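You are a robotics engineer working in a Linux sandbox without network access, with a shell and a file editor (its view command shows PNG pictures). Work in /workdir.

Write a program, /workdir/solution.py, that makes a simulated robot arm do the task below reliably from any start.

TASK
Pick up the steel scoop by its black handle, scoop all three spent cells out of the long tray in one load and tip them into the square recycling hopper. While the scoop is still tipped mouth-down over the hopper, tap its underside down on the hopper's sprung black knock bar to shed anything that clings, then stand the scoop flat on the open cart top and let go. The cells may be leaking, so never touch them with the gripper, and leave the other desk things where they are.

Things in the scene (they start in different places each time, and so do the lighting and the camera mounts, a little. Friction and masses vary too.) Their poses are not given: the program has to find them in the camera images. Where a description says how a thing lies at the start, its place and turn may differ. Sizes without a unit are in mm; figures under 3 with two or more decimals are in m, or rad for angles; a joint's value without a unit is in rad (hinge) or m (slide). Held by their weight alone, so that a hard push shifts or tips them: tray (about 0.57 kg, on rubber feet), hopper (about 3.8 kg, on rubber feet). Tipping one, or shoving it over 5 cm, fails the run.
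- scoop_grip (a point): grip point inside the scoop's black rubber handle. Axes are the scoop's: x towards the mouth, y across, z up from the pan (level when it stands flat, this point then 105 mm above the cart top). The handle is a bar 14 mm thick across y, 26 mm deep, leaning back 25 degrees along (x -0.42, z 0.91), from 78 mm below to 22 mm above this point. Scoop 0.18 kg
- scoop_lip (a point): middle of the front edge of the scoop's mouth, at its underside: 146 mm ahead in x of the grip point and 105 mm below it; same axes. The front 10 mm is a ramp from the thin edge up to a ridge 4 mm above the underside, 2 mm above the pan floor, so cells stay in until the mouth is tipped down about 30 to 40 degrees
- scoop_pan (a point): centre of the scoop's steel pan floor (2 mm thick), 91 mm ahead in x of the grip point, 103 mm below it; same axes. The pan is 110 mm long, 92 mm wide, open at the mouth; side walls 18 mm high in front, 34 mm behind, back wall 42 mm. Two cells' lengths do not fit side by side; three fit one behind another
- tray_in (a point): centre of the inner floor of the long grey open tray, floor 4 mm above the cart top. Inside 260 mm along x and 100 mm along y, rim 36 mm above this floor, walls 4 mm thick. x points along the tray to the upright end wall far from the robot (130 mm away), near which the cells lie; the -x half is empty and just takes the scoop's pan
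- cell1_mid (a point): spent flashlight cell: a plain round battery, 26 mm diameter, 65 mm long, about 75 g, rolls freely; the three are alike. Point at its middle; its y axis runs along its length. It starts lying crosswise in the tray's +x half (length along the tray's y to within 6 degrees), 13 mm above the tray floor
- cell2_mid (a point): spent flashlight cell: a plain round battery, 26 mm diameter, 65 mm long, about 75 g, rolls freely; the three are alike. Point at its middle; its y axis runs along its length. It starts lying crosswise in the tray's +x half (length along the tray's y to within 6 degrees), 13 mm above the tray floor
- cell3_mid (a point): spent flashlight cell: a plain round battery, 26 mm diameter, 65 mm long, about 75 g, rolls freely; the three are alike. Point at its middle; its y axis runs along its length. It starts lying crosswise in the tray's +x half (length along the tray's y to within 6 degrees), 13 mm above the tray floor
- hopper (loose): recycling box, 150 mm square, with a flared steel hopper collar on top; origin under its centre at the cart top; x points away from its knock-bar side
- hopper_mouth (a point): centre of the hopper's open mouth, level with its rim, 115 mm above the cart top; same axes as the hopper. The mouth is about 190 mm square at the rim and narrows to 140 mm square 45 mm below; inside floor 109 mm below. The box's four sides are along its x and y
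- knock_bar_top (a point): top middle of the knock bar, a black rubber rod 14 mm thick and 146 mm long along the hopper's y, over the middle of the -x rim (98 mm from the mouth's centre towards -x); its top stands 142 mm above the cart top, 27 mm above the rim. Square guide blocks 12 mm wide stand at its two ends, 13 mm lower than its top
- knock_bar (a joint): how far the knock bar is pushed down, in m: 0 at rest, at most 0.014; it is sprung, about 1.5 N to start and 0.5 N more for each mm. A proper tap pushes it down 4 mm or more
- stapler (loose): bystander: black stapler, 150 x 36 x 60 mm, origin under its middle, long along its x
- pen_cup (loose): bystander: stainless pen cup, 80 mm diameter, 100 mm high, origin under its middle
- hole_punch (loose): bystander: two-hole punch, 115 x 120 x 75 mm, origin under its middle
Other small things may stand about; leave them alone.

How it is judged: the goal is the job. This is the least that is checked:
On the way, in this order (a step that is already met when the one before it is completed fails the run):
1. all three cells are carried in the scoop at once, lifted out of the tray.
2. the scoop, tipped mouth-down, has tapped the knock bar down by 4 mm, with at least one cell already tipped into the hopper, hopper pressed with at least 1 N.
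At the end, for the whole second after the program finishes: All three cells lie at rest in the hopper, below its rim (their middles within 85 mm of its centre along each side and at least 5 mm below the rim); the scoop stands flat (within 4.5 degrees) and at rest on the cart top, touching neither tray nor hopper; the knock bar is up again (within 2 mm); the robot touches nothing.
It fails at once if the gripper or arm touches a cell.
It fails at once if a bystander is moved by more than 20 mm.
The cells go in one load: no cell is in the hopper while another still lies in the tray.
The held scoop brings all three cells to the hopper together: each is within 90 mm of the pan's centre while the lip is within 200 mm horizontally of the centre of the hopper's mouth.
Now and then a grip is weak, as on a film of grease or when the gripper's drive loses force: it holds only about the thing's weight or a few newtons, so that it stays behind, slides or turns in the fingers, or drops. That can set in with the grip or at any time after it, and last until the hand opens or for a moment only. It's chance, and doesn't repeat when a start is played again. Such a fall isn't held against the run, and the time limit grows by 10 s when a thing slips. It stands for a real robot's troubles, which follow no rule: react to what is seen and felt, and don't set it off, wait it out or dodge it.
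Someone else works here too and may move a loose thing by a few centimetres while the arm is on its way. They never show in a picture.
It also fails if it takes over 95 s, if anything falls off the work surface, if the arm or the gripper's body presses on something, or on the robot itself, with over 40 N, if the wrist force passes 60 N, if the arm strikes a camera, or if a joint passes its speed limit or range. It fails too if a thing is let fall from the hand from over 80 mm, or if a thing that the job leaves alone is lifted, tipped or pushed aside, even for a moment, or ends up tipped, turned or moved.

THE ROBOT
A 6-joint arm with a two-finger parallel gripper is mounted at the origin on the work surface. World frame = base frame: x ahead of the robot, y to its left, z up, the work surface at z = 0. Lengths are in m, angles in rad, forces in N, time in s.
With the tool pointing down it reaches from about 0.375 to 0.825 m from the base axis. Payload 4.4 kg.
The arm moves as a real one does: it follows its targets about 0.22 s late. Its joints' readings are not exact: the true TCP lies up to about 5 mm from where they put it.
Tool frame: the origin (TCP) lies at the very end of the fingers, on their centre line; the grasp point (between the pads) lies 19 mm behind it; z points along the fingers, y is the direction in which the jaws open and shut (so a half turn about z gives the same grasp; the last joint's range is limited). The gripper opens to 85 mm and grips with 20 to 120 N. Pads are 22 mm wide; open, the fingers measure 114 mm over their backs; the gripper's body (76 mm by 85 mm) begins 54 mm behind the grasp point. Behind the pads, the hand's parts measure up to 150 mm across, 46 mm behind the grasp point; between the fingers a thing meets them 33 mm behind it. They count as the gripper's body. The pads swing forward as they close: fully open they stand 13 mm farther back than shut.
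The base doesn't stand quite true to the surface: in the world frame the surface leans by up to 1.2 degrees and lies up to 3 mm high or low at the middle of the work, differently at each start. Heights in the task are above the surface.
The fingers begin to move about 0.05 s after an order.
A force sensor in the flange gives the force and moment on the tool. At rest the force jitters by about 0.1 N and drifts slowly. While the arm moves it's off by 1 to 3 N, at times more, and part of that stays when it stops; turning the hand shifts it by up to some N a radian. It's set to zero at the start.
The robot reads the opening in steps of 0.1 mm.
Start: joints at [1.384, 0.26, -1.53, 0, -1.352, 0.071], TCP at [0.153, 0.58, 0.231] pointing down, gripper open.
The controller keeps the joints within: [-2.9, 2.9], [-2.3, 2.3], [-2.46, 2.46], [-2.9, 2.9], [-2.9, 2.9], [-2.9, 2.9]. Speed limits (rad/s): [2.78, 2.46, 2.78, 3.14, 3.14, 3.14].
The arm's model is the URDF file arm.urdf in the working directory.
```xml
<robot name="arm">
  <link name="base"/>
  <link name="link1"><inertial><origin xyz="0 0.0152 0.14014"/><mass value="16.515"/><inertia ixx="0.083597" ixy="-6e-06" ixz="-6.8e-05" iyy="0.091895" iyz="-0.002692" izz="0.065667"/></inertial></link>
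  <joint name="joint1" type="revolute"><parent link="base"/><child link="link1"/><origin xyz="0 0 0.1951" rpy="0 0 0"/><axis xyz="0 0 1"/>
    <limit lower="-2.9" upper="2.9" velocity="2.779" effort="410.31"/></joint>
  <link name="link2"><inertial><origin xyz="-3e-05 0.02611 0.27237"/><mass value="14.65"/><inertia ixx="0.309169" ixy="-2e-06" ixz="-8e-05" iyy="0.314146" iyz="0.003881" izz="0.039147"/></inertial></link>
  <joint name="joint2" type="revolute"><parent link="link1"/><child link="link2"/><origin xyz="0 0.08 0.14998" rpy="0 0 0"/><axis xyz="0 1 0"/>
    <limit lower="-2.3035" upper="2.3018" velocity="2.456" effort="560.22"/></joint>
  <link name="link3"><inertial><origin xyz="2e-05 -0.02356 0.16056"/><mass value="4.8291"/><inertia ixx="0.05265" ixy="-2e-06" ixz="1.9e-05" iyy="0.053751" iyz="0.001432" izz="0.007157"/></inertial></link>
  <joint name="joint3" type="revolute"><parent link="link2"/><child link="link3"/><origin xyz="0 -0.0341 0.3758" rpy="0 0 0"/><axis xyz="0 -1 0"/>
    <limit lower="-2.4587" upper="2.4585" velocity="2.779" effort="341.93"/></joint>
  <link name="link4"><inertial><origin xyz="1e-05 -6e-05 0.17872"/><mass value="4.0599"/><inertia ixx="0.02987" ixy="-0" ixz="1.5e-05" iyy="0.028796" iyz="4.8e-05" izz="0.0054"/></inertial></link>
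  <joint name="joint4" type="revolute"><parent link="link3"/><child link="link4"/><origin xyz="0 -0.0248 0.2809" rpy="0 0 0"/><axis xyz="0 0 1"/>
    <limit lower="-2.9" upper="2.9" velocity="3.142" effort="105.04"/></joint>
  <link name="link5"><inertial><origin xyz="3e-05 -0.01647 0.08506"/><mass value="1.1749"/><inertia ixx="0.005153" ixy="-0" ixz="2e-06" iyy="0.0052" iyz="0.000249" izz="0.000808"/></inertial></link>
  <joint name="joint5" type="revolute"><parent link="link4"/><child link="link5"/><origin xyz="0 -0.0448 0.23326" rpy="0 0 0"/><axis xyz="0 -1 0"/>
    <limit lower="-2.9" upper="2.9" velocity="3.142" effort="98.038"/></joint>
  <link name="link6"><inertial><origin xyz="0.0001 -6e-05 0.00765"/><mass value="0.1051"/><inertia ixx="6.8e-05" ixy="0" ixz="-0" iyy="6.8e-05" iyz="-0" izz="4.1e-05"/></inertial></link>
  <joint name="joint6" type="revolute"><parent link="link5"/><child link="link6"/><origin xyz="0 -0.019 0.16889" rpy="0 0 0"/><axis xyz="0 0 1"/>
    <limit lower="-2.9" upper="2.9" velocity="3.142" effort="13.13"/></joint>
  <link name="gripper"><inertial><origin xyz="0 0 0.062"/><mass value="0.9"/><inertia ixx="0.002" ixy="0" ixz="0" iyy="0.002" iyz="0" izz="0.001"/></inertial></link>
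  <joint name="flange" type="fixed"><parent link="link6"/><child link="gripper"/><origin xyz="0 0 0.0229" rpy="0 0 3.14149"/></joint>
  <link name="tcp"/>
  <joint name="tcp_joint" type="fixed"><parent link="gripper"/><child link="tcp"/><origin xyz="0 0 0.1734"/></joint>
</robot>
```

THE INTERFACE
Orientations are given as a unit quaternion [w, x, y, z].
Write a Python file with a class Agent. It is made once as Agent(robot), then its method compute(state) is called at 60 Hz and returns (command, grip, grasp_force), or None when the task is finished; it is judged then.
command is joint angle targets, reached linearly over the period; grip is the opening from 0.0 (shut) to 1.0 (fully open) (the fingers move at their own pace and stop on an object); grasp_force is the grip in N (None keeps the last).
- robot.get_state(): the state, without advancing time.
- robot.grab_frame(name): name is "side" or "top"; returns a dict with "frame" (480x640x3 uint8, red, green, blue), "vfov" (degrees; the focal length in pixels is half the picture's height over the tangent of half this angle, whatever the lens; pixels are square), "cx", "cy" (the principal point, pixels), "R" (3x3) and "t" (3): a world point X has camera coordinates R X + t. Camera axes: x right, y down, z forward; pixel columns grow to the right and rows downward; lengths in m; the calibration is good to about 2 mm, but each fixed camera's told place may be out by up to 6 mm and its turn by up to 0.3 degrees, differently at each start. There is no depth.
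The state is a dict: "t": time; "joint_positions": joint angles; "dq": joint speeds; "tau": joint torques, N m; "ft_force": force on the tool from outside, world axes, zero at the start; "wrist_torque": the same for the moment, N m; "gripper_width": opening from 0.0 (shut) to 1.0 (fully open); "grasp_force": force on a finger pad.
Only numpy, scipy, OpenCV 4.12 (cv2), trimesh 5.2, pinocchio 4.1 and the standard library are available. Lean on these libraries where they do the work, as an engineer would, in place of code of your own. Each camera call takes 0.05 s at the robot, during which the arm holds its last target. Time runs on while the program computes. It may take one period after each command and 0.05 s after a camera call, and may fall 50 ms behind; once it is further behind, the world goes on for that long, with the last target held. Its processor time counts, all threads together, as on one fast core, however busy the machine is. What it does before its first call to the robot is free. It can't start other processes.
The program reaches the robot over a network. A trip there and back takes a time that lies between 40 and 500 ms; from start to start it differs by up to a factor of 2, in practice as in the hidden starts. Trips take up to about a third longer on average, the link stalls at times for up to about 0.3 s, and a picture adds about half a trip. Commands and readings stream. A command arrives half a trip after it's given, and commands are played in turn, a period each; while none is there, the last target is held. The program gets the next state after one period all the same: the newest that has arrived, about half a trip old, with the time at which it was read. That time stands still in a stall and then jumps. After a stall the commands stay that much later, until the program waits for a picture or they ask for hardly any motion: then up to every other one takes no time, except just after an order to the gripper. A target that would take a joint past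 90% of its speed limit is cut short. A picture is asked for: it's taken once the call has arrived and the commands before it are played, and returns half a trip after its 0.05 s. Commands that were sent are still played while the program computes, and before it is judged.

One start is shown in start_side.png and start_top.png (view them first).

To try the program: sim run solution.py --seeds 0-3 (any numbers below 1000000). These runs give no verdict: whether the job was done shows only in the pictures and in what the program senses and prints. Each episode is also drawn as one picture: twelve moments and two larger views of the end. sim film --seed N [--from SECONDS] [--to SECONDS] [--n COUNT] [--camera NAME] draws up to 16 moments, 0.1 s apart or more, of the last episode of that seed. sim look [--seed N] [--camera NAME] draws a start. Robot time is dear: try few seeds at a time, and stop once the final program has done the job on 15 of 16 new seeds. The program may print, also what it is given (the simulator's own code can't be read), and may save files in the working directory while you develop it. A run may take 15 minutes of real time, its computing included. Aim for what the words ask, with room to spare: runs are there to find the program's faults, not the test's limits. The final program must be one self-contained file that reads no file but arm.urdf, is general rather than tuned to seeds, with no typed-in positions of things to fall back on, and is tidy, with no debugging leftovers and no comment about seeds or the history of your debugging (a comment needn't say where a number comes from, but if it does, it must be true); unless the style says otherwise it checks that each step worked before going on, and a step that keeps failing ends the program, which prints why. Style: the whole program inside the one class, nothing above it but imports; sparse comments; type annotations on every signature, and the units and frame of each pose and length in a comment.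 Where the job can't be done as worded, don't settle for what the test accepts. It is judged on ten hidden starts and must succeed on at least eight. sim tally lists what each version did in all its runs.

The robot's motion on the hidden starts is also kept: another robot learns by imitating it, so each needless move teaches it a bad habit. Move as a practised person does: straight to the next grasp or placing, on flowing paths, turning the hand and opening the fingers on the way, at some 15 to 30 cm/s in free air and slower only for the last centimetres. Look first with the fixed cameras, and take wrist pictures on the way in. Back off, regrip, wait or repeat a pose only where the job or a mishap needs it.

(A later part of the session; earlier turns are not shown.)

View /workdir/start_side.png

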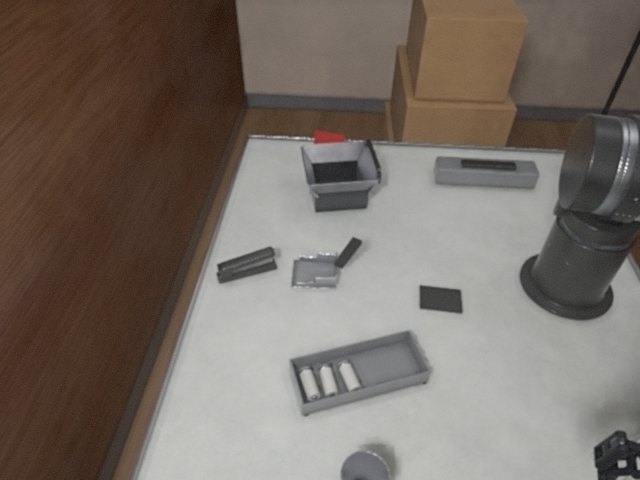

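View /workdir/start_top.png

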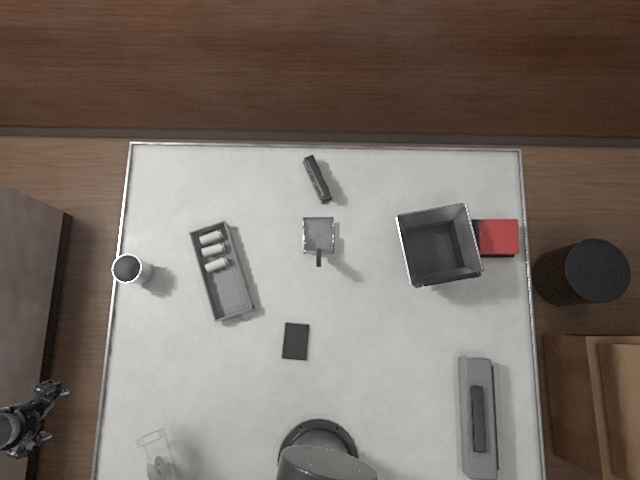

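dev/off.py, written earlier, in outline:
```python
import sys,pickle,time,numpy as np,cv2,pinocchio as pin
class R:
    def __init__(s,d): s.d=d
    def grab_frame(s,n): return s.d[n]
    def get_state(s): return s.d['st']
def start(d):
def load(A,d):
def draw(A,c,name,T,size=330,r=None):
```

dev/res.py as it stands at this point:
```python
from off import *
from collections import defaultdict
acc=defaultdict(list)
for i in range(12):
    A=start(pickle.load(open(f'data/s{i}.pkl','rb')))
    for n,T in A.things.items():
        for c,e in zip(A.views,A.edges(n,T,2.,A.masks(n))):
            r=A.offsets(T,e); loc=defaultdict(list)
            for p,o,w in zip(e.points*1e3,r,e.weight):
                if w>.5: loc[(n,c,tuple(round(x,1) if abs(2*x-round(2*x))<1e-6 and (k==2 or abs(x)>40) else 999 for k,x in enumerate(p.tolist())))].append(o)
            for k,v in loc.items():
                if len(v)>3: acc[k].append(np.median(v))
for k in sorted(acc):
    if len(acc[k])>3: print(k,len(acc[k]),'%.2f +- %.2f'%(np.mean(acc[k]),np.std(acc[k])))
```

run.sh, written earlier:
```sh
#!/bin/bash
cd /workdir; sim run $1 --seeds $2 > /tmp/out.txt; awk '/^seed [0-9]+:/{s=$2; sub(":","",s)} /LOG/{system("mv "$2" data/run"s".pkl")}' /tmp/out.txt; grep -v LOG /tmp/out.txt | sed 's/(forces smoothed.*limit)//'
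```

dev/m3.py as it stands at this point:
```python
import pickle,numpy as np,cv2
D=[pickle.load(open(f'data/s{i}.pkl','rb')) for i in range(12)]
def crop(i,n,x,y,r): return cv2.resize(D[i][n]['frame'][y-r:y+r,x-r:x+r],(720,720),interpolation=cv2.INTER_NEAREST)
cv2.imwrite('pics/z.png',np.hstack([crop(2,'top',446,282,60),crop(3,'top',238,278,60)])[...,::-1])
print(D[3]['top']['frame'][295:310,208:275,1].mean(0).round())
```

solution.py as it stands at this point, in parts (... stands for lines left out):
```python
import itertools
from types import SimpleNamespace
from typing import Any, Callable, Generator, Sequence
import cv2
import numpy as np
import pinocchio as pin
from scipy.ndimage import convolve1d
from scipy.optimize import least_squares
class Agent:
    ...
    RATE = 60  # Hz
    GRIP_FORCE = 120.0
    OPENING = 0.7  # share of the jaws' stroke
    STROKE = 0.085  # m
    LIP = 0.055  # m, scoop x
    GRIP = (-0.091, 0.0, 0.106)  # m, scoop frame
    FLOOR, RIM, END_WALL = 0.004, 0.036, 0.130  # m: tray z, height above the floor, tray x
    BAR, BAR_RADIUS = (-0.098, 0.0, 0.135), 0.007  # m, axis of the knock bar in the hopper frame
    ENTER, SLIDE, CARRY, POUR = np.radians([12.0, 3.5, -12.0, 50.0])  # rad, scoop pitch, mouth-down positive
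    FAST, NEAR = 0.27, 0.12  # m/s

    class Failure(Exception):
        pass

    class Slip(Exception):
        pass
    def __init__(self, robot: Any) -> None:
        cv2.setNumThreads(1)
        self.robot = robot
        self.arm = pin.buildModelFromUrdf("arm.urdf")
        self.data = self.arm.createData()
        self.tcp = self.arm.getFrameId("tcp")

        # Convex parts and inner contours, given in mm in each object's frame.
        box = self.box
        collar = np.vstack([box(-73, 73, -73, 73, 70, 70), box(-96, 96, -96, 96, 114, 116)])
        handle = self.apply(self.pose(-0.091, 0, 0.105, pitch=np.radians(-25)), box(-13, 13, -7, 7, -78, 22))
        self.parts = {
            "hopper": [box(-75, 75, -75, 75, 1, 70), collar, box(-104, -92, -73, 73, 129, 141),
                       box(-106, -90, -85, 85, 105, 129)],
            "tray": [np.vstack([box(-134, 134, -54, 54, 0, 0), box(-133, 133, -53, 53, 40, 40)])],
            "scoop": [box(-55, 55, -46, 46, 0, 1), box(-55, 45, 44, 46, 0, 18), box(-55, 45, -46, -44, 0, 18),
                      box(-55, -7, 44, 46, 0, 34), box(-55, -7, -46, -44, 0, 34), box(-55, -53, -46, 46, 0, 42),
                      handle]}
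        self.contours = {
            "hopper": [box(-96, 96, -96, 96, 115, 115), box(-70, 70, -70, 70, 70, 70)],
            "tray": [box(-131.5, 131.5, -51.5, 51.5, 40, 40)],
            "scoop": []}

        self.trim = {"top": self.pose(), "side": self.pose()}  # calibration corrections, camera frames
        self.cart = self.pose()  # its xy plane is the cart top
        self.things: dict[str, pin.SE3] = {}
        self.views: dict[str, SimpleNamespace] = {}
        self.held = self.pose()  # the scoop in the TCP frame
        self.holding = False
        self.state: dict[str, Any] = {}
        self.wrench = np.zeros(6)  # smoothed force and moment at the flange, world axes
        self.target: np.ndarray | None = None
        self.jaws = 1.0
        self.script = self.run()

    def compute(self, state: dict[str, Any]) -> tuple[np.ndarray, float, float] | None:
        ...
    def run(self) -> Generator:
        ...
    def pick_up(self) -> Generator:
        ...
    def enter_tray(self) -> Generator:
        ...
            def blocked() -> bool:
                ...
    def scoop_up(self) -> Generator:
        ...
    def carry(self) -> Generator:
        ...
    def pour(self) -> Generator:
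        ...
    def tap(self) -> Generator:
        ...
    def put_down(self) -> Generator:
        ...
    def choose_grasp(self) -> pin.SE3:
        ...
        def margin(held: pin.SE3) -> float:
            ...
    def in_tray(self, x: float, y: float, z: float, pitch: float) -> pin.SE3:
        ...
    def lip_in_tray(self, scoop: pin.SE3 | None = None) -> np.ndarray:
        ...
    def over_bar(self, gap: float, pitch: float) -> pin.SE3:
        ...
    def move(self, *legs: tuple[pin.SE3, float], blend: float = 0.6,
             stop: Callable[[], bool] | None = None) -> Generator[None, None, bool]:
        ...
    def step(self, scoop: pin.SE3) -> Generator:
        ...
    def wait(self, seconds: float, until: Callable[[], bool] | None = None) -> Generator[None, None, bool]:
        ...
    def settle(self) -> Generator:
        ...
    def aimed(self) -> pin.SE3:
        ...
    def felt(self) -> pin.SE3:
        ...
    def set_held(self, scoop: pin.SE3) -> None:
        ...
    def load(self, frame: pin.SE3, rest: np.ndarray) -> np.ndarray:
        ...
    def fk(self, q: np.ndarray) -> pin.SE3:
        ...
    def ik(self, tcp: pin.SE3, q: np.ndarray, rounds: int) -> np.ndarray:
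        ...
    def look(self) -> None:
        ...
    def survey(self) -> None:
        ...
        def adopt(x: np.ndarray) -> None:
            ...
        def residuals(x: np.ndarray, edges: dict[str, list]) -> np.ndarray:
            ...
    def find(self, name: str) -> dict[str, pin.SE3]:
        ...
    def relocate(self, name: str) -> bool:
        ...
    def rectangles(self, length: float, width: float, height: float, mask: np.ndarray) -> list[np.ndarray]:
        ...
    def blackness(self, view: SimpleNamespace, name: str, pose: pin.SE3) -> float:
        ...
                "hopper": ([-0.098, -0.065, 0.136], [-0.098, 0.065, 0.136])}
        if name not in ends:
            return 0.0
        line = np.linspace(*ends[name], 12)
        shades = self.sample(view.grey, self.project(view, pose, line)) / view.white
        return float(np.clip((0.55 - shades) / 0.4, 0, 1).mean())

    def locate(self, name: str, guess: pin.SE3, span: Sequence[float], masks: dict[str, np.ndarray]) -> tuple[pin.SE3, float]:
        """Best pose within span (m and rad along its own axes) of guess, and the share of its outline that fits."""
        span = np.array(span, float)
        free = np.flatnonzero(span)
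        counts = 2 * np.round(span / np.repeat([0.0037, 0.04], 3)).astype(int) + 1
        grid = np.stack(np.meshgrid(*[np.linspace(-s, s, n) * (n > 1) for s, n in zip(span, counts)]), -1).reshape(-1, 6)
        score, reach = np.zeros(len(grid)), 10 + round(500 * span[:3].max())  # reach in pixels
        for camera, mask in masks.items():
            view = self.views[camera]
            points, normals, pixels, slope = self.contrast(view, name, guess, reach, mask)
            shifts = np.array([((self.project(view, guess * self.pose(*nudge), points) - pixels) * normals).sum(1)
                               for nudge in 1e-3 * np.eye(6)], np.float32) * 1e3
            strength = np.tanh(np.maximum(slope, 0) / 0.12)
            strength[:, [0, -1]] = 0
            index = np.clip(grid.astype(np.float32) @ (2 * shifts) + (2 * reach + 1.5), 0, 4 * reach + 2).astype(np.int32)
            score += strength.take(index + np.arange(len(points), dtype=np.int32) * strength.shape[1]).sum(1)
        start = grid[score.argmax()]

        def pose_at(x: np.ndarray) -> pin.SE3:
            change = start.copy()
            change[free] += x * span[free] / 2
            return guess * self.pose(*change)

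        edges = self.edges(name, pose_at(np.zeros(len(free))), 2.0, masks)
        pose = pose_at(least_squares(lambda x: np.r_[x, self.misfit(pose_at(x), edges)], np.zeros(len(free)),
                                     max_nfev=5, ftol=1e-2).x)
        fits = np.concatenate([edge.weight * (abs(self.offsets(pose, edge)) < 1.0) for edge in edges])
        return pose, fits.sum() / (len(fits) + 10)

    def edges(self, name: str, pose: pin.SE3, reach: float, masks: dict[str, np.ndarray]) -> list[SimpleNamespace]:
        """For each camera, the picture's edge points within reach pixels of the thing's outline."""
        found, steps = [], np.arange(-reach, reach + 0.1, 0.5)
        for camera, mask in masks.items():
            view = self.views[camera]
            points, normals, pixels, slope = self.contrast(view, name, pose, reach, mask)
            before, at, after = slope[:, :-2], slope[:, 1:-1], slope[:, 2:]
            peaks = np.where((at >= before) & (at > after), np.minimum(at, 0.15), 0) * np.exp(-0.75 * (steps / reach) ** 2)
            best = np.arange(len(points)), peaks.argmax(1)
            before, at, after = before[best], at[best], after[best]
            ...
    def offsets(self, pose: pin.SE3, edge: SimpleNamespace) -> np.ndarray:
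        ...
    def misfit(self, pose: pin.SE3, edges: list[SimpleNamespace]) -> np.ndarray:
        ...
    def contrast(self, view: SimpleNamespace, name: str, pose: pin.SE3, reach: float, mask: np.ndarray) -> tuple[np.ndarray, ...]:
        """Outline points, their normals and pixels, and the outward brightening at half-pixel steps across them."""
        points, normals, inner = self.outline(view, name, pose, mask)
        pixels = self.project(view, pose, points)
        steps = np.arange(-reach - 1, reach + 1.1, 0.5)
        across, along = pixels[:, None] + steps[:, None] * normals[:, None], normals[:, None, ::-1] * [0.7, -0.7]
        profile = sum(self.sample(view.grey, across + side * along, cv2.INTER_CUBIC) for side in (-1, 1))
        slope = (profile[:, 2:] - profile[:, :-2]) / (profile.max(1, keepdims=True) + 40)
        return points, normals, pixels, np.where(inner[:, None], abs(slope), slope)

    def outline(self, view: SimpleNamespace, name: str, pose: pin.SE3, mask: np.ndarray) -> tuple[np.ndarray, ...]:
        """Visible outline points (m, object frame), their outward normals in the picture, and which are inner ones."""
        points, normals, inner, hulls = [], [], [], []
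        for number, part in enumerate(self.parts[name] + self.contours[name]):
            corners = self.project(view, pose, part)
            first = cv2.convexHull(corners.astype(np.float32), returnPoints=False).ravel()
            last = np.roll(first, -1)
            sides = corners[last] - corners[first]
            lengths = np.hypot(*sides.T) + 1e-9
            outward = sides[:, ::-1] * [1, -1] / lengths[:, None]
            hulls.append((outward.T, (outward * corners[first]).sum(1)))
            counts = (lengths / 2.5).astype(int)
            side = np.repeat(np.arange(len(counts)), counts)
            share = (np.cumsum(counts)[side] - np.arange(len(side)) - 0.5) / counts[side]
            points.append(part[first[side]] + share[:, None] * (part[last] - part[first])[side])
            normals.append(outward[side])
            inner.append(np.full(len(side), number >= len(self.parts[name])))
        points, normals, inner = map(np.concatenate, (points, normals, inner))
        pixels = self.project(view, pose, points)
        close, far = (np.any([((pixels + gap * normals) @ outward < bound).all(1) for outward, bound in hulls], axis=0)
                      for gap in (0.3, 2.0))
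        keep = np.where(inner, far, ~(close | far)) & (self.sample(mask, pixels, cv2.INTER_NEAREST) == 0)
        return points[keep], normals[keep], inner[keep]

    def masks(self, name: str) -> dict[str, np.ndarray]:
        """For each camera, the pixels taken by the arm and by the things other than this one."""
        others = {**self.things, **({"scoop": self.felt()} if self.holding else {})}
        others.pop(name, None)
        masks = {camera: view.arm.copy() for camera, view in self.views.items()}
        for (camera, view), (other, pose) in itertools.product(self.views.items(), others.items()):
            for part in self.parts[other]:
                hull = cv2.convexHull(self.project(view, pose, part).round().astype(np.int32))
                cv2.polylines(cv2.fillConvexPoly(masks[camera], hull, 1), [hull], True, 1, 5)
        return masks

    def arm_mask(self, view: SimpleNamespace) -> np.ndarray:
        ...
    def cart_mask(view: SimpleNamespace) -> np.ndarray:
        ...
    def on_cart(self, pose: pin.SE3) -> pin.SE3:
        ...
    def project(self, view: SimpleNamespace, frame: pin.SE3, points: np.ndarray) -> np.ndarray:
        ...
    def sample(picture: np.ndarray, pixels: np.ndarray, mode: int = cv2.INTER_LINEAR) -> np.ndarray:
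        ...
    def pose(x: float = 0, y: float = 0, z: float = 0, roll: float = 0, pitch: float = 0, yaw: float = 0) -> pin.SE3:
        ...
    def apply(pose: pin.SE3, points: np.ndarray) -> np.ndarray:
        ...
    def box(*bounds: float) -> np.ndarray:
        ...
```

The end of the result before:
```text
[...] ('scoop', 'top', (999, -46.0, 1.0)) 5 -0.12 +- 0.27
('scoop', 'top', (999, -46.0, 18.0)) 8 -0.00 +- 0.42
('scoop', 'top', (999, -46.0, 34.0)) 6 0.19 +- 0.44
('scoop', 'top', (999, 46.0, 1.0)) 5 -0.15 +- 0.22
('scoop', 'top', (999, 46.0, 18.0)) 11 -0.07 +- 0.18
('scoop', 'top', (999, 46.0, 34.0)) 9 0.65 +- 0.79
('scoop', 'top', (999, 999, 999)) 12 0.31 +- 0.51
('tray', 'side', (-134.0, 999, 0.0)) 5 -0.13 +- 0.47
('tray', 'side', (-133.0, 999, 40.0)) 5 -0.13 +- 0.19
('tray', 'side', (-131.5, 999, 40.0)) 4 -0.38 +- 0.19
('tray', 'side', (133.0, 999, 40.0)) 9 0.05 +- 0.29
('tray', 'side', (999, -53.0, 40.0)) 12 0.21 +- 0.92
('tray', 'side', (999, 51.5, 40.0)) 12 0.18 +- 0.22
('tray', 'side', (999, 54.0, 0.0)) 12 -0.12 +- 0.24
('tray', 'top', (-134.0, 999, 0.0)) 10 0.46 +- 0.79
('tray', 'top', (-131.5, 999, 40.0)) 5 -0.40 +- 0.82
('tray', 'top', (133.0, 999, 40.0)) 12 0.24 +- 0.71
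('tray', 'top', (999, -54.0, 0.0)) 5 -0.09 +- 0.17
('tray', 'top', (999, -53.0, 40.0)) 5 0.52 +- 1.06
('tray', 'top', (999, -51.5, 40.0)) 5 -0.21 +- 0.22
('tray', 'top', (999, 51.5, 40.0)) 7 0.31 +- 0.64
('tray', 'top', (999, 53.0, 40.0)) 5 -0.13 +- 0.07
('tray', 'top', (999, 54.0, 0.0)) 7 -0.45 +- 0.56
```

```bash
cd /workdir; cat > dev/prof.py <<'E'
from off import *
tiles=[]
for i in range(12):
    A=start(pickle.load(open(f'data/s{i}.pkl','rb'))); T=A.things['tray']
    for c,v in A.views.items():
        ys=np.arange(-.11,.11,.0005); xs=np.linspace(-.1,-.01,40)
        P=np.stack(np.broadcast_arrays(xs[:,None],ys[None],.04),-1)
        g=cv2.cvtColor(A.robot.d[c]['frame'],cv2.COLOR_RGB2GRAY).astype(np.float32)
        im=A.sample(g,A.project(v,T,P),cv2.INTER_CUBIC); p=im.mean(0)
        t=np.full((270,len(ys)+10,3),255,np.uint8); t[230:,:len(ys)]=im[...,None].clip(0,255)
        e=(v.eye*T).inverse().translation
        for y,z,col in [(.054,.04,(0,0,255)),(.05,.04,(0,0,255)),(-.054,.04,(0,0,255)),(-.05,.04,(0,0,255)),(.054*np.sign(e[1]),0,(255,0,0)),(-.05*np.sign(e[1]),.004,(0,180,0))]:
            u=int((y+(e[1]-y)*(.04-z)/(e[2]-z)+.11)/.0005); cv2.line(t,(u,0),(u,232),col)
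        cv2.polylines(t,[np.c_[np.arange(len(ys)),240-p].astype(np.int32)],False,(0,0,0)); cv2.putText(t,f'{i} {c}',(0,15),0,.5,(0,0,0)); tiles.append(t)
cv2.imwrite('pics/z.png',np.vstack([np.hstack(tiles[i:i+4]) for i in range(0,24,4)]))
E
python3 dev/prof.py
```

View /workdir/pics/z.png

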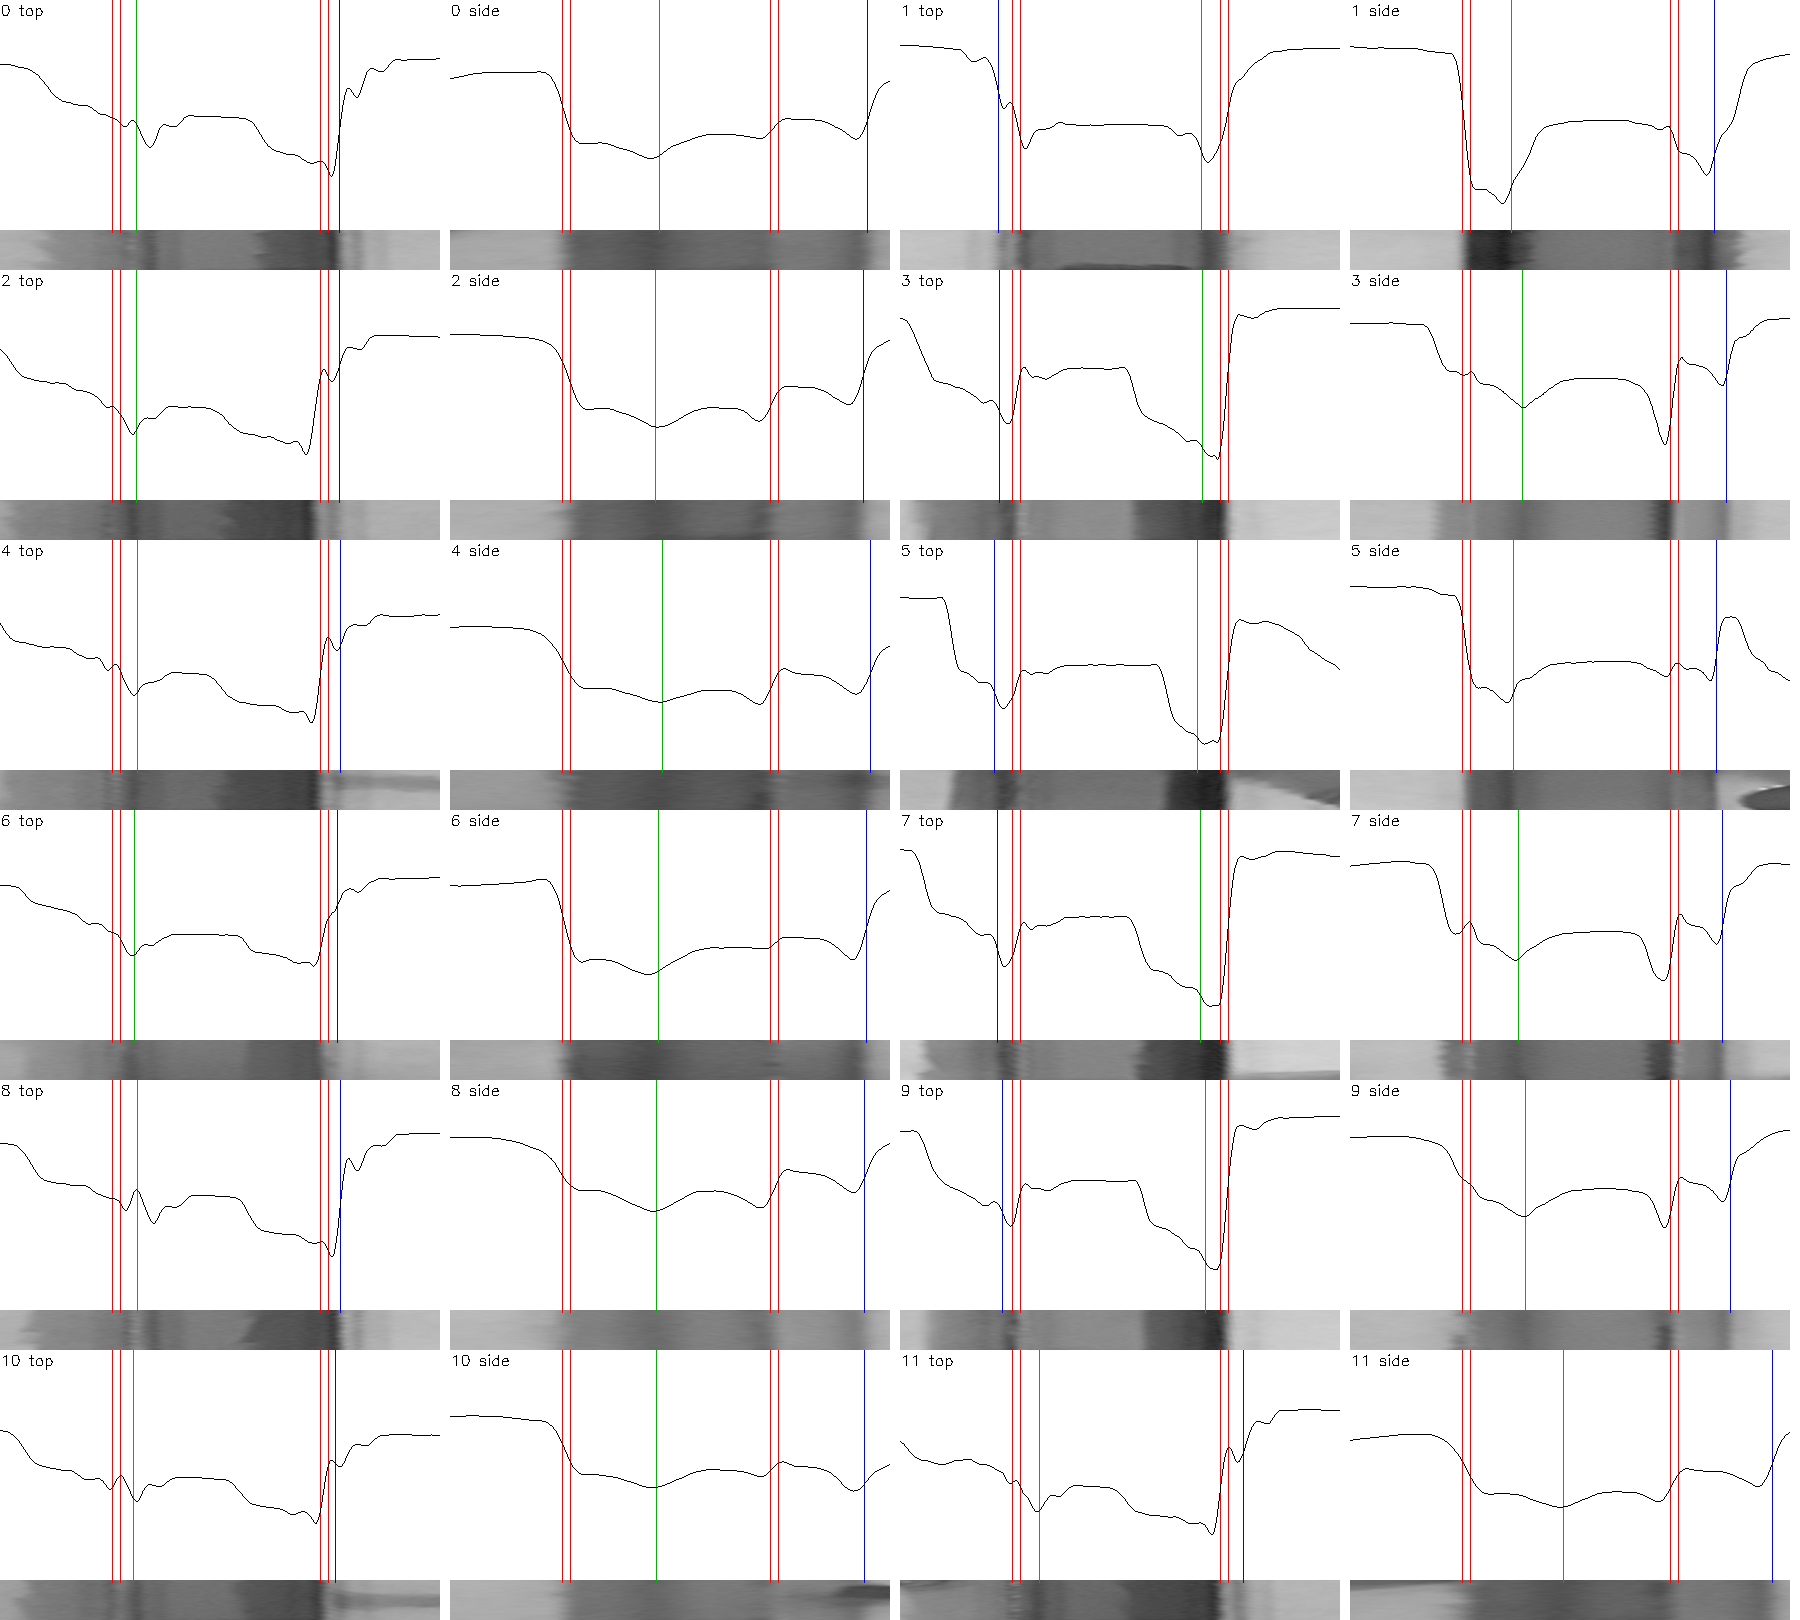

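```bash
cd /workdir; cat > dev/ed.py <<'E'
s=open('/workdir/solution.py').read()
def rep(a,b):
    global s
    assert s.count(a)==1,(s.count(a),a); s=s.replace(a,b)
def fn(name,new):
    global s
    import re
    a=s.index(f'    def {name}('); m=re.search(r'\n    (def |@|# [A-Z])',s[a:]); s=s[:a]+new.strip('\n')+'\n'+s[a+m.start():]
def save(): open('/workdir/solution.py','w').write(s)
E
cd dev; python3 - <<'E'
from ed import *
rep("box(-134, 134, -54, 54, 0, 0), box(-133, 133, -53, 53, 40, 40)","box(-134.5, 134.5, -54.5, 54.5, 0, 0), box(-132, 132, -51.5, 51.5, 40, 40)")
rep('''"tray": [box(-131.5, 131.5, -51.5, 51.5, 40, 40)],
            "scoop": []}''','''"tray": [box(-131.5, 131.5, -51.5, 51.5, 40, 40)],
            "scoop": []}
        self.creases = {"hopper": [], "tray": [box(-130, 130, -50, 50, 4, 4)], "scoop": []}''')
rep("# Convex parts and inner contours,","# Convex parts, inner contours and shaded creases,")
rep("box(-70, 70, -70, 70, 70, 70)","box(-69, 69, -69, 69, 70, 70)")
rep("box(-106, -90, -85","box(-104, -92, -85")
rep("box(-13, 13, -7, 7, -78, 22)","box(-12.3, 12.3, -6.3, 6.3, -77.5, 21.5)")
rep("    FAST, NEAR","    SILHOUETTE, CONTOUR, CREASE = range(3)\n    FAST, NEAR")
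rep("points, normals, inner = self.outline(","points, normals, kinds = self.outline(")
rep("and the outward brightening at half-pixel steps across them","and each one's edge strength at half-pixel steps across it")
rep("steps = np.arange(-reach - 1, reach + 1.1, 0.5)","steps = np.arange(-reach - 2.5, reach + 2.6, 0.5)")
rep("""        slope = (profile[:, 2:] - profile[:, :-2]) / (profile.max(1, keepdims=True) + 40)
        return points, normals, pixels, np.where(inner[:, None], abs(slope), slope)""","""        profile = 0.8 * np.log(profile + 60)
        slope = profile[:, 5:-3] - profile[:, 3:-5]
        valley = 0.6 * (profile[:, 8:] + profile[:, :-8] - 2 * profile[:, 4:-4])
        return points, normals, pixels, np.choose(kinds[:, None], [slope, abs(slope), valley])""")
rep("and which are inner ones","and their kinds")
rep("""        points, normals, inner, hulls = [], [], [], []
        for number, part in enumerate(self.parts[name] + self.contours[name]):""","""        points, normals, kinds, hulls = [], [], [], []
        groups = self.parts[name], self.contours[name], self.creases[name]
        for kind, part in [(kind, part) for kind, group in enumerate(groups) for part in group]:""")
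rep("hulls.append((outward.T,","hulls.append((kind, outward.T,")
rep("inner.append(np.full(len(side), number >= len(self.parts[name])))","kinds.append(np.full(len(side), kind))")
import ed
a=ed.s.index("        points, normals, inner = map("); b=ed.s.index("    def masks(")
ed.s=ed.s[:a]+'''        points, normals, kinds = map(np.concatenate, (points, normals, kinds))
        pixels = self.project(view, pose, points)

        def within(wanted: int, gap: float) -> np.ndarray:
            return np.any([((pixels + gap * normals) @ outward < bound).all(1) & (kind == wanted)
                           for kind, outward, bound in hulls], axis=0)

        covered = within(self.SILHOUETTE, 2.0)
        keep = np.choose(kinds, [~(covered | within(self.SILHOUETTE, 0.3)), covered, within(self.CONTOUR, 1.0)])
        keep &= self.sample(mask, pixels, cv2.INTER_NEAREST) == 0
        return points[keep], normals[keep], kinds[keep]

'''+ed.s[b:]
fn('locate','''
    def locate(self, name: str, guess: pin.SE3, span: Sequence[float], masks: dict[str, np.ndarray]) -> tuple[pin.SE3, float]:
        """Best pose within span (m and rad along its own axes) of guess, and the share of its outline that fits."""
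        span, coarse = np.array(span, float), np.repeat([0.005, 0.045], 3)
        if (span > 1.5 * coarse).any():
            guess = self.search(name, guess, span, coarse, masks)
        guess = self.search(name, guess, np.minimum(span, 1.6 * coarse), coarse / 3, masks)
        axes = np.diag(np.minimum(span, coarse))[span > 0]
        edges = self.edges(name, guess, 2.0, masks)
        x = least_squares(lambda x: np.r_[x, self.misfit(guess * self.pose(*x @ axes), edges)], np.zeros(len(axes)),
                          max_nfev=5, ftol=1e-2).x
        pose = guess * self.pose(*x @ axes)
        fits = np.concatenate([edge.weight * (abs(self.offsets(pose, edge)) < 1.2) for edge in edges])
        return pose, fits.sum() / (len(fits) + 10)

    def search(self, name: str, guess: pin.SE3, span: np.ndarray, stride: np.ndarray, masks: dict[str, np.ndarray]) -> pin.SE3:
        """The pose on a grid about guess whose outline lies on the strongest edges; span and stride in m and rad."""
        ranges = [np.arange(-count, count + 1) * size for count, size in zip(np.round(span / stride), stride)]
        grid = np.stack(np.meshgrid(*ranges), -1).reshape(-1, 6).astype(np.float32)
        score, reach = np.zeros(len(grid)), 10 + round(500 * span[:3].max())  # reach in pixels
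        slack = np.ones((1, 2 * round(200 * stride[0]) + 1))
        for camera, mask in masks.items():
            view = self.views[camera]
            points, normals, pixels, strength = self.contrast(view, name, guess, reach, mask)
            if not len(points):
                continue
            shifts = np.array([((self.project(view, guess * self.pose(*nudge), points) - pixels) * normals).sum(1)
                               for nudge in 1e-3 * np.eye(6)], np.float32) * 1e3
            votes = cv2.dilate(np.tanh(np.maximum(strength, -0.03) / 0.15), slack)
            votes[:, [0, -1]] = 0
            index = np.clip(grid @ (2 * shifts) + (2 * reach + 1.5), 0, 4 * reach + 2).astype(np.int32)
            score += votes.take(index + np.arange(len(points), dtype=np.int32) * votes.shape[1]).sum(1)
        return guess * self.pose(*grid[score.argmax()])
''')
save()
E
cd ..; export OMP_NUM_THREADS=1; python3 dev/off.py; python3 dev/prof.py; python3 dev/res.py | grep tray
```

View /workdir/pics/z.png

```text
0 0.53 0.02 [array([560.4, 335.7,  -1.9,   7.9]), array([ 430. , -301.1,   -7.7,  -30.8]), array([515.2,  98.4,  -4.1,   3.8])] [0.6 0.6] 1.4 [180.  -5.   0.]
1 0.51 0.02 [array([ 606.8, -176.2,   -4.3,   -2.8]), array([466.7, 322.9,   0.8,  18.7]), array([548.6,  60.6,  -1.9,   7.9])] [0.5 0.4] 1.6 [180.  -5.   0.]
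2 0.47 0.02 [array([618.4, 253.3,   0.5, -15.1]), array([ 461.5, -346.7,   -4.6,  -32.8]), array([620.6, -15. ,  -2.2,  -8.3])] [0.6 0.4] 0.9 [180. -10.   0.]
3 0.47 0.02 [array([ 542.4, -333.8,   -4. ,  -12.4]), array([480.7, 258.4,  -1.9,   4.6]), array([573.1, -30.6,  -2.4,  -1.8])] [ 0.3 -0.5] 2.1 [180.  -5.   0.]
4 0.48 0.02 [array([618.4, 134.5,  -1.9, -11.2]), array([ 519.5, -284.3,   -3.5,   -9.6]), array([560.3, -80.8,  -2.6, -19.1])] [0.4 0.9] 2.5 [180. -10.   0.]
5 0.51 0.02 [array([ 646.1, -217.6,   -6.8,  -16. ]), array([499.8, 349. ,   1.9,   1.7]), array([503.3,  93.9,  -1.7,  14. ])] [0.8 0.3] -1.0 [180. -10.   0.]
6 0.48 0.02 [array([517.3, 319.8,  -3.1,  -5.7]), array([ 412.2, -213.3,   -2.3,    0.1]), array([618.8,  69. ,  -4.4,   1.8])] [0.  0.6] 1.9 [-180.   10.    0.]
7 0.51 0.02 [array([ 503.5, -202.4,   -6.5,   11.2]), array([554.6, 264.9,   3.3,  -2.5]), array([574.9,  59.1,  -0.6, -21.6])] [ 1.1 -0.5] 1.1 [-180.   10.    0.]
8 0.48 0.02 [array([486.6, 183.4,   0.4,  -4.4]), array([ 423.6, -200.4,   -2. ,    7. ]), array([528.2, -10.3,  -1.5, -12.3])] [0.5 0.5] 2.5 [-180.   10.    0.]
9 0.51 0.02 [array([ 615.3, -208.7,   -4.3,   14.8]), array([591.2, 215. ,  -1.8,  -2.2]), array([547.3, -44.5,  -2.4,   5.8])] [0.3 0.9] 1.6 [180.  -5.   0.]
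10 0.5 0.02 [array([493.5, 303.3,   1.3,  11.7]), array([ 518.7, -225.4,   -4.3,  -16.1]), array([580.5, -27.3,  -3.5,   1.1])] [0.6 1.1] 2.7 [-180.    5.    0.]
11 0.54 0.02 [array([528.1, 312.2,  -4.9, -12.6]), array([ 400.2, -329.2,   -2.7,  -20. ]), array([642.4,  46.1,  -2.7,  -6.2])] [-0.3 -0.4] 3.3 [-180.    5.    0.]
('tray', 'side', (-134.5, 999, 0.0)) 4 0.22 +- 0.18
('tray', 'side', (-132.0, 999, 40.0)) 5 0.22 +- 0.39
('tray', 'side', (-131.5, 999, 40.0)) 4 -0.14 +- 0.17
('tray', 'side', (-130.0, 999, 4.0)) 6 0.23 +- 1.27
('tray', 'side', (130.0, 999, 4.0)) 6 -0.35 +- 0.98
('tray', 'side', (132.0, 999, 40.0)) 9 0.32 +- 0.43
('tray', 'side', (999, -51.5, 40.0)) 12 0.43 +- 0.61
('tray', 'side', (999, -50.0, 4.0)) 12 -0.34 +- 0.51
('tray', 'side', (999, 51.5, 40.0)) 12 0.25 +- 0.21
('tray', 'side', (999, 54.5, 0.0)) 12 -0.02 +- 0.13
('tray', 'top', (-134.5, 999, 0.0)) 8 0.23 +- 0.90
('tray', 'top', (-131.5, 999, 40.0)) 6 -0.27 +- 0.65
('tray', 'top', (130.0, 999, 4.0)) 12 -0.43 +- 0.60
('tray', 'top', (132.0, 999, 40.0)) 12 0.31 +- 0.43
('tray', 'top', (999, -54.5, 0.0)) 5 -0.04 +- 0.24
('tray', 'top', (999, -51.5, 40.0)) 12 0.57 +- 0.93
('tray', 'top', (999, -50.0, 4.0)) 7 -0.22 +- 0.38
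('tray', 'top', (999, 50.0, 4.0)) 5 -0.25 +- 1.02
('tray', 'top', (999, 51.5, 40.0)) 12 0.43 +- 0.58
('tray', 'top', (999, 54.5, 0.0)) 7 -0.70 +- 0.31
```

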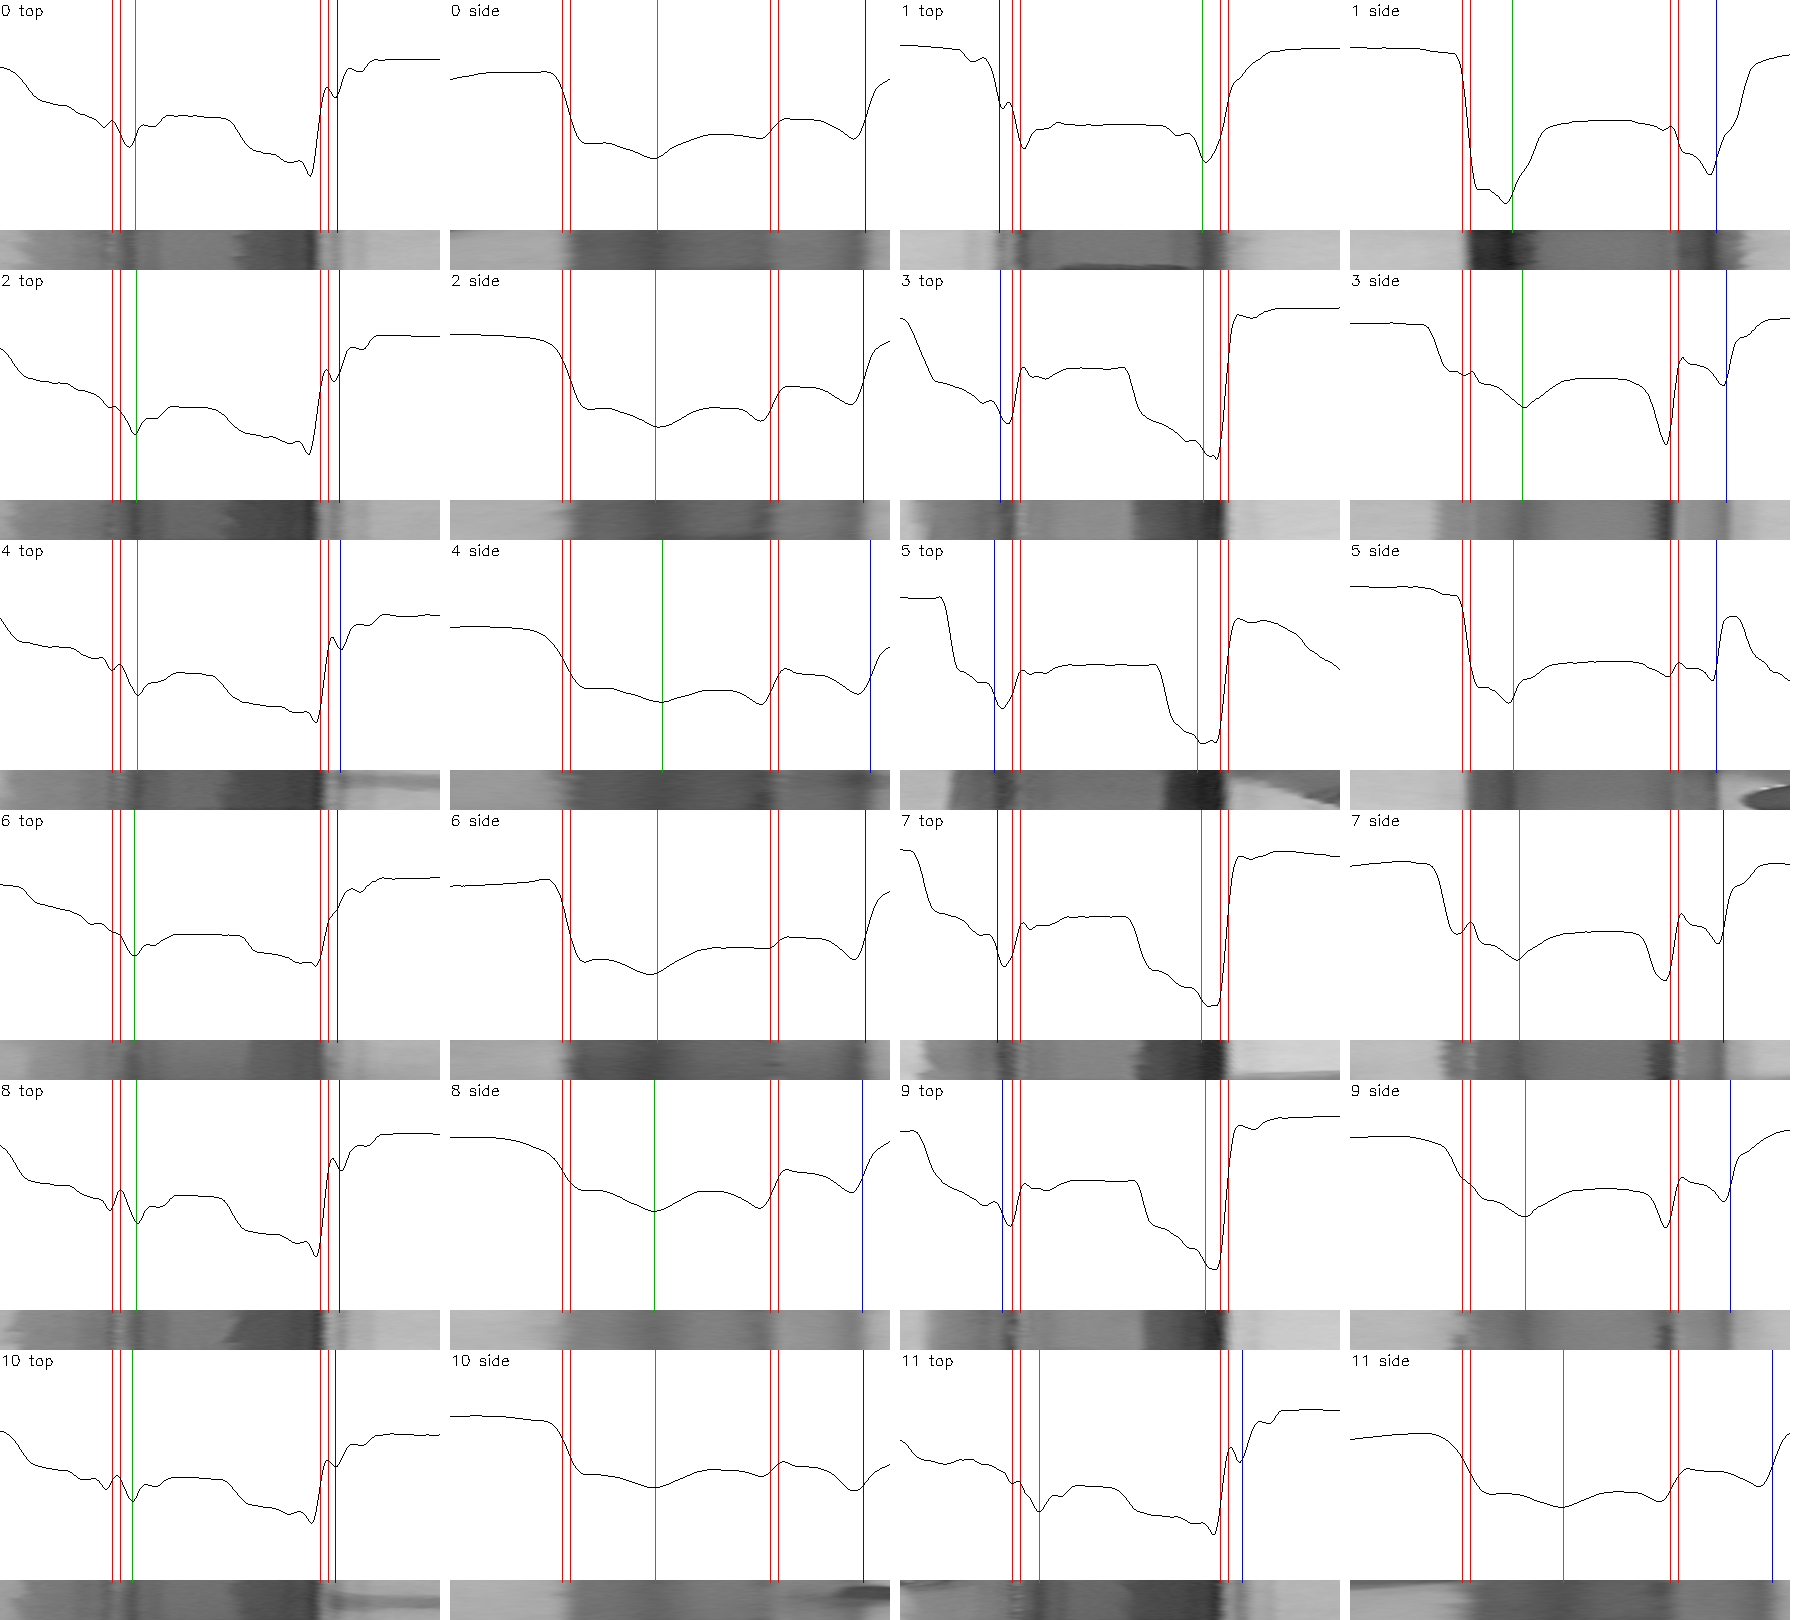

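```bash
cd /workdir; dev/run.sh dev/probe.py 0-3
```

```text
seed 0: ran (44.14 s, 0.62 s of it while the program computed)
  peaks : {'wrist_N': 34.0, 'joint_speed': 0.5}
  printed:
    scoop stay 0.67 new 0.68 [-0.1 -0.4  0.   0.   0.   0.2] False
    tray stay 0.79 new 0.79 [-0.   0.2  0.   0.  -0.  -0.2] False
    rim [-0.04 -0.17  4.02  0.09 -0.1  -0.01] [ 0.00188379 -0.00052683  0.00960387]
    rim [-0.83  0.05  4.07  0.08 -0.05 -0.01] [-0.00046133 -0.00410294  0.00951151]
    rim [-0.63 -0.    3.87 -0.01 -0.07  0.  ] [-0.0030688  -0.00793959  0.04381055]
    wall 2.0 [-0.12 -1.13  0.68 -0.3   0.02 -0.03]
    wall -5.4 [0.08 1.01 0.49 0.32 0.02 0.16]
    CENTRE -1.7 gap 7.4
    hopper stay 0.74 new 0.74 [ 0.   0.   0.  -0.   0.   0.2] False
    no tap
seed 1: ran (33.54 s, 0.61 s of it while the program computed)
  peaks : {'wrist_N': 14.05, 'joint_speed': 0.5}
  printed:
    scoop stay 0.56 new 0.56 [ 0.  -0.2  0.   0.   0.   1.7] False
    tray stay 0.74 new 0.74 [0.9 0.1 0.  0.  0.  0.1] False
    wall 2.6 [-0.16 -0.97  1.13 -0.36 -0.05 -0.05]
    wall -5.5 [-0.4   1.73 -0.11  0.32  0.03  0.16]
    CENTRE -1.5 gap 8.1
    hopper stay 0.72 new 0.73 [-0.1 -0.1 -0.   0.  -0.   0.1] False
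seed 2: ran (37.47 s, 0.53 s of it while the program computed)
  peaks : {'wrist_N': 24.56, 'joint_speed': 0.31}; upsets: ['scoop was moved 19 mm at 4.3 s']
  printed:
    scoop stay 0.13 new 0.76 [18.2 -7.6 -0.  -0.   0.   2.7] True
    tray stay 0.76 new 0.77 [ 0.  -0.5 -0.  -0.   0.  -0.6] False
    rim [-1.5  -0.3   6.18  0.13 -0.12  0.02] [-0.00608067  0.00022674  0.02932974]
    wall 6.7 [-0.09 -0.6  -0.34  0.01  0.    0.  ]
    wall -14.5 [-0.17 -0.9  -0.03  0.02 -0.01  0.  ]
    CENTRE -3.9 gap 21.2
    Giving up: the scoop did not reach the tray's end wall
seed 3: ran (38.32 s, 0.58 s of it while the program computed)
  peaks : {'wrist_N': 32.78, 'joint_speed': 0.48}; upsets: ['scoop was moved 25 mm at 3.5 s']
  printed:
    scoop stay 0.15 new 0.68 [-13.6  19.9  -0.   -0.    0.   -1.4] True
    tray stay 0.73 new 0.73 [ 0.  0.  0.  0.  0. -0.] False
    rim [-1.32 -1.04  4.93 -0.01 -0.18 -0.02] [-0.006238   -0.00040066  0.03100058]
    wall 0.5 [ 0.56 -2.21  0.59 -0.37 -0.01 -0.15]
    wall -7.8 [0.15 1.83 0.42 0.37 0.06 0.04]
    CENTRE -3.7 gap 8.3
    hopper stay 0.69 new 0.69 [-0.2 -0.   0.  -0.  -0.   0.2] False
seed 0 drawn, picture: /workdir/pics/film_17_0.png
seed 1 drawn, picture: /workdir/pics/film_17_1.png
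seed 2 drawn, picture: /workdir/pics/film_17_2.png
seed 3 drawn, picture: /workdir/pics/film_17_3.png
4 run
```

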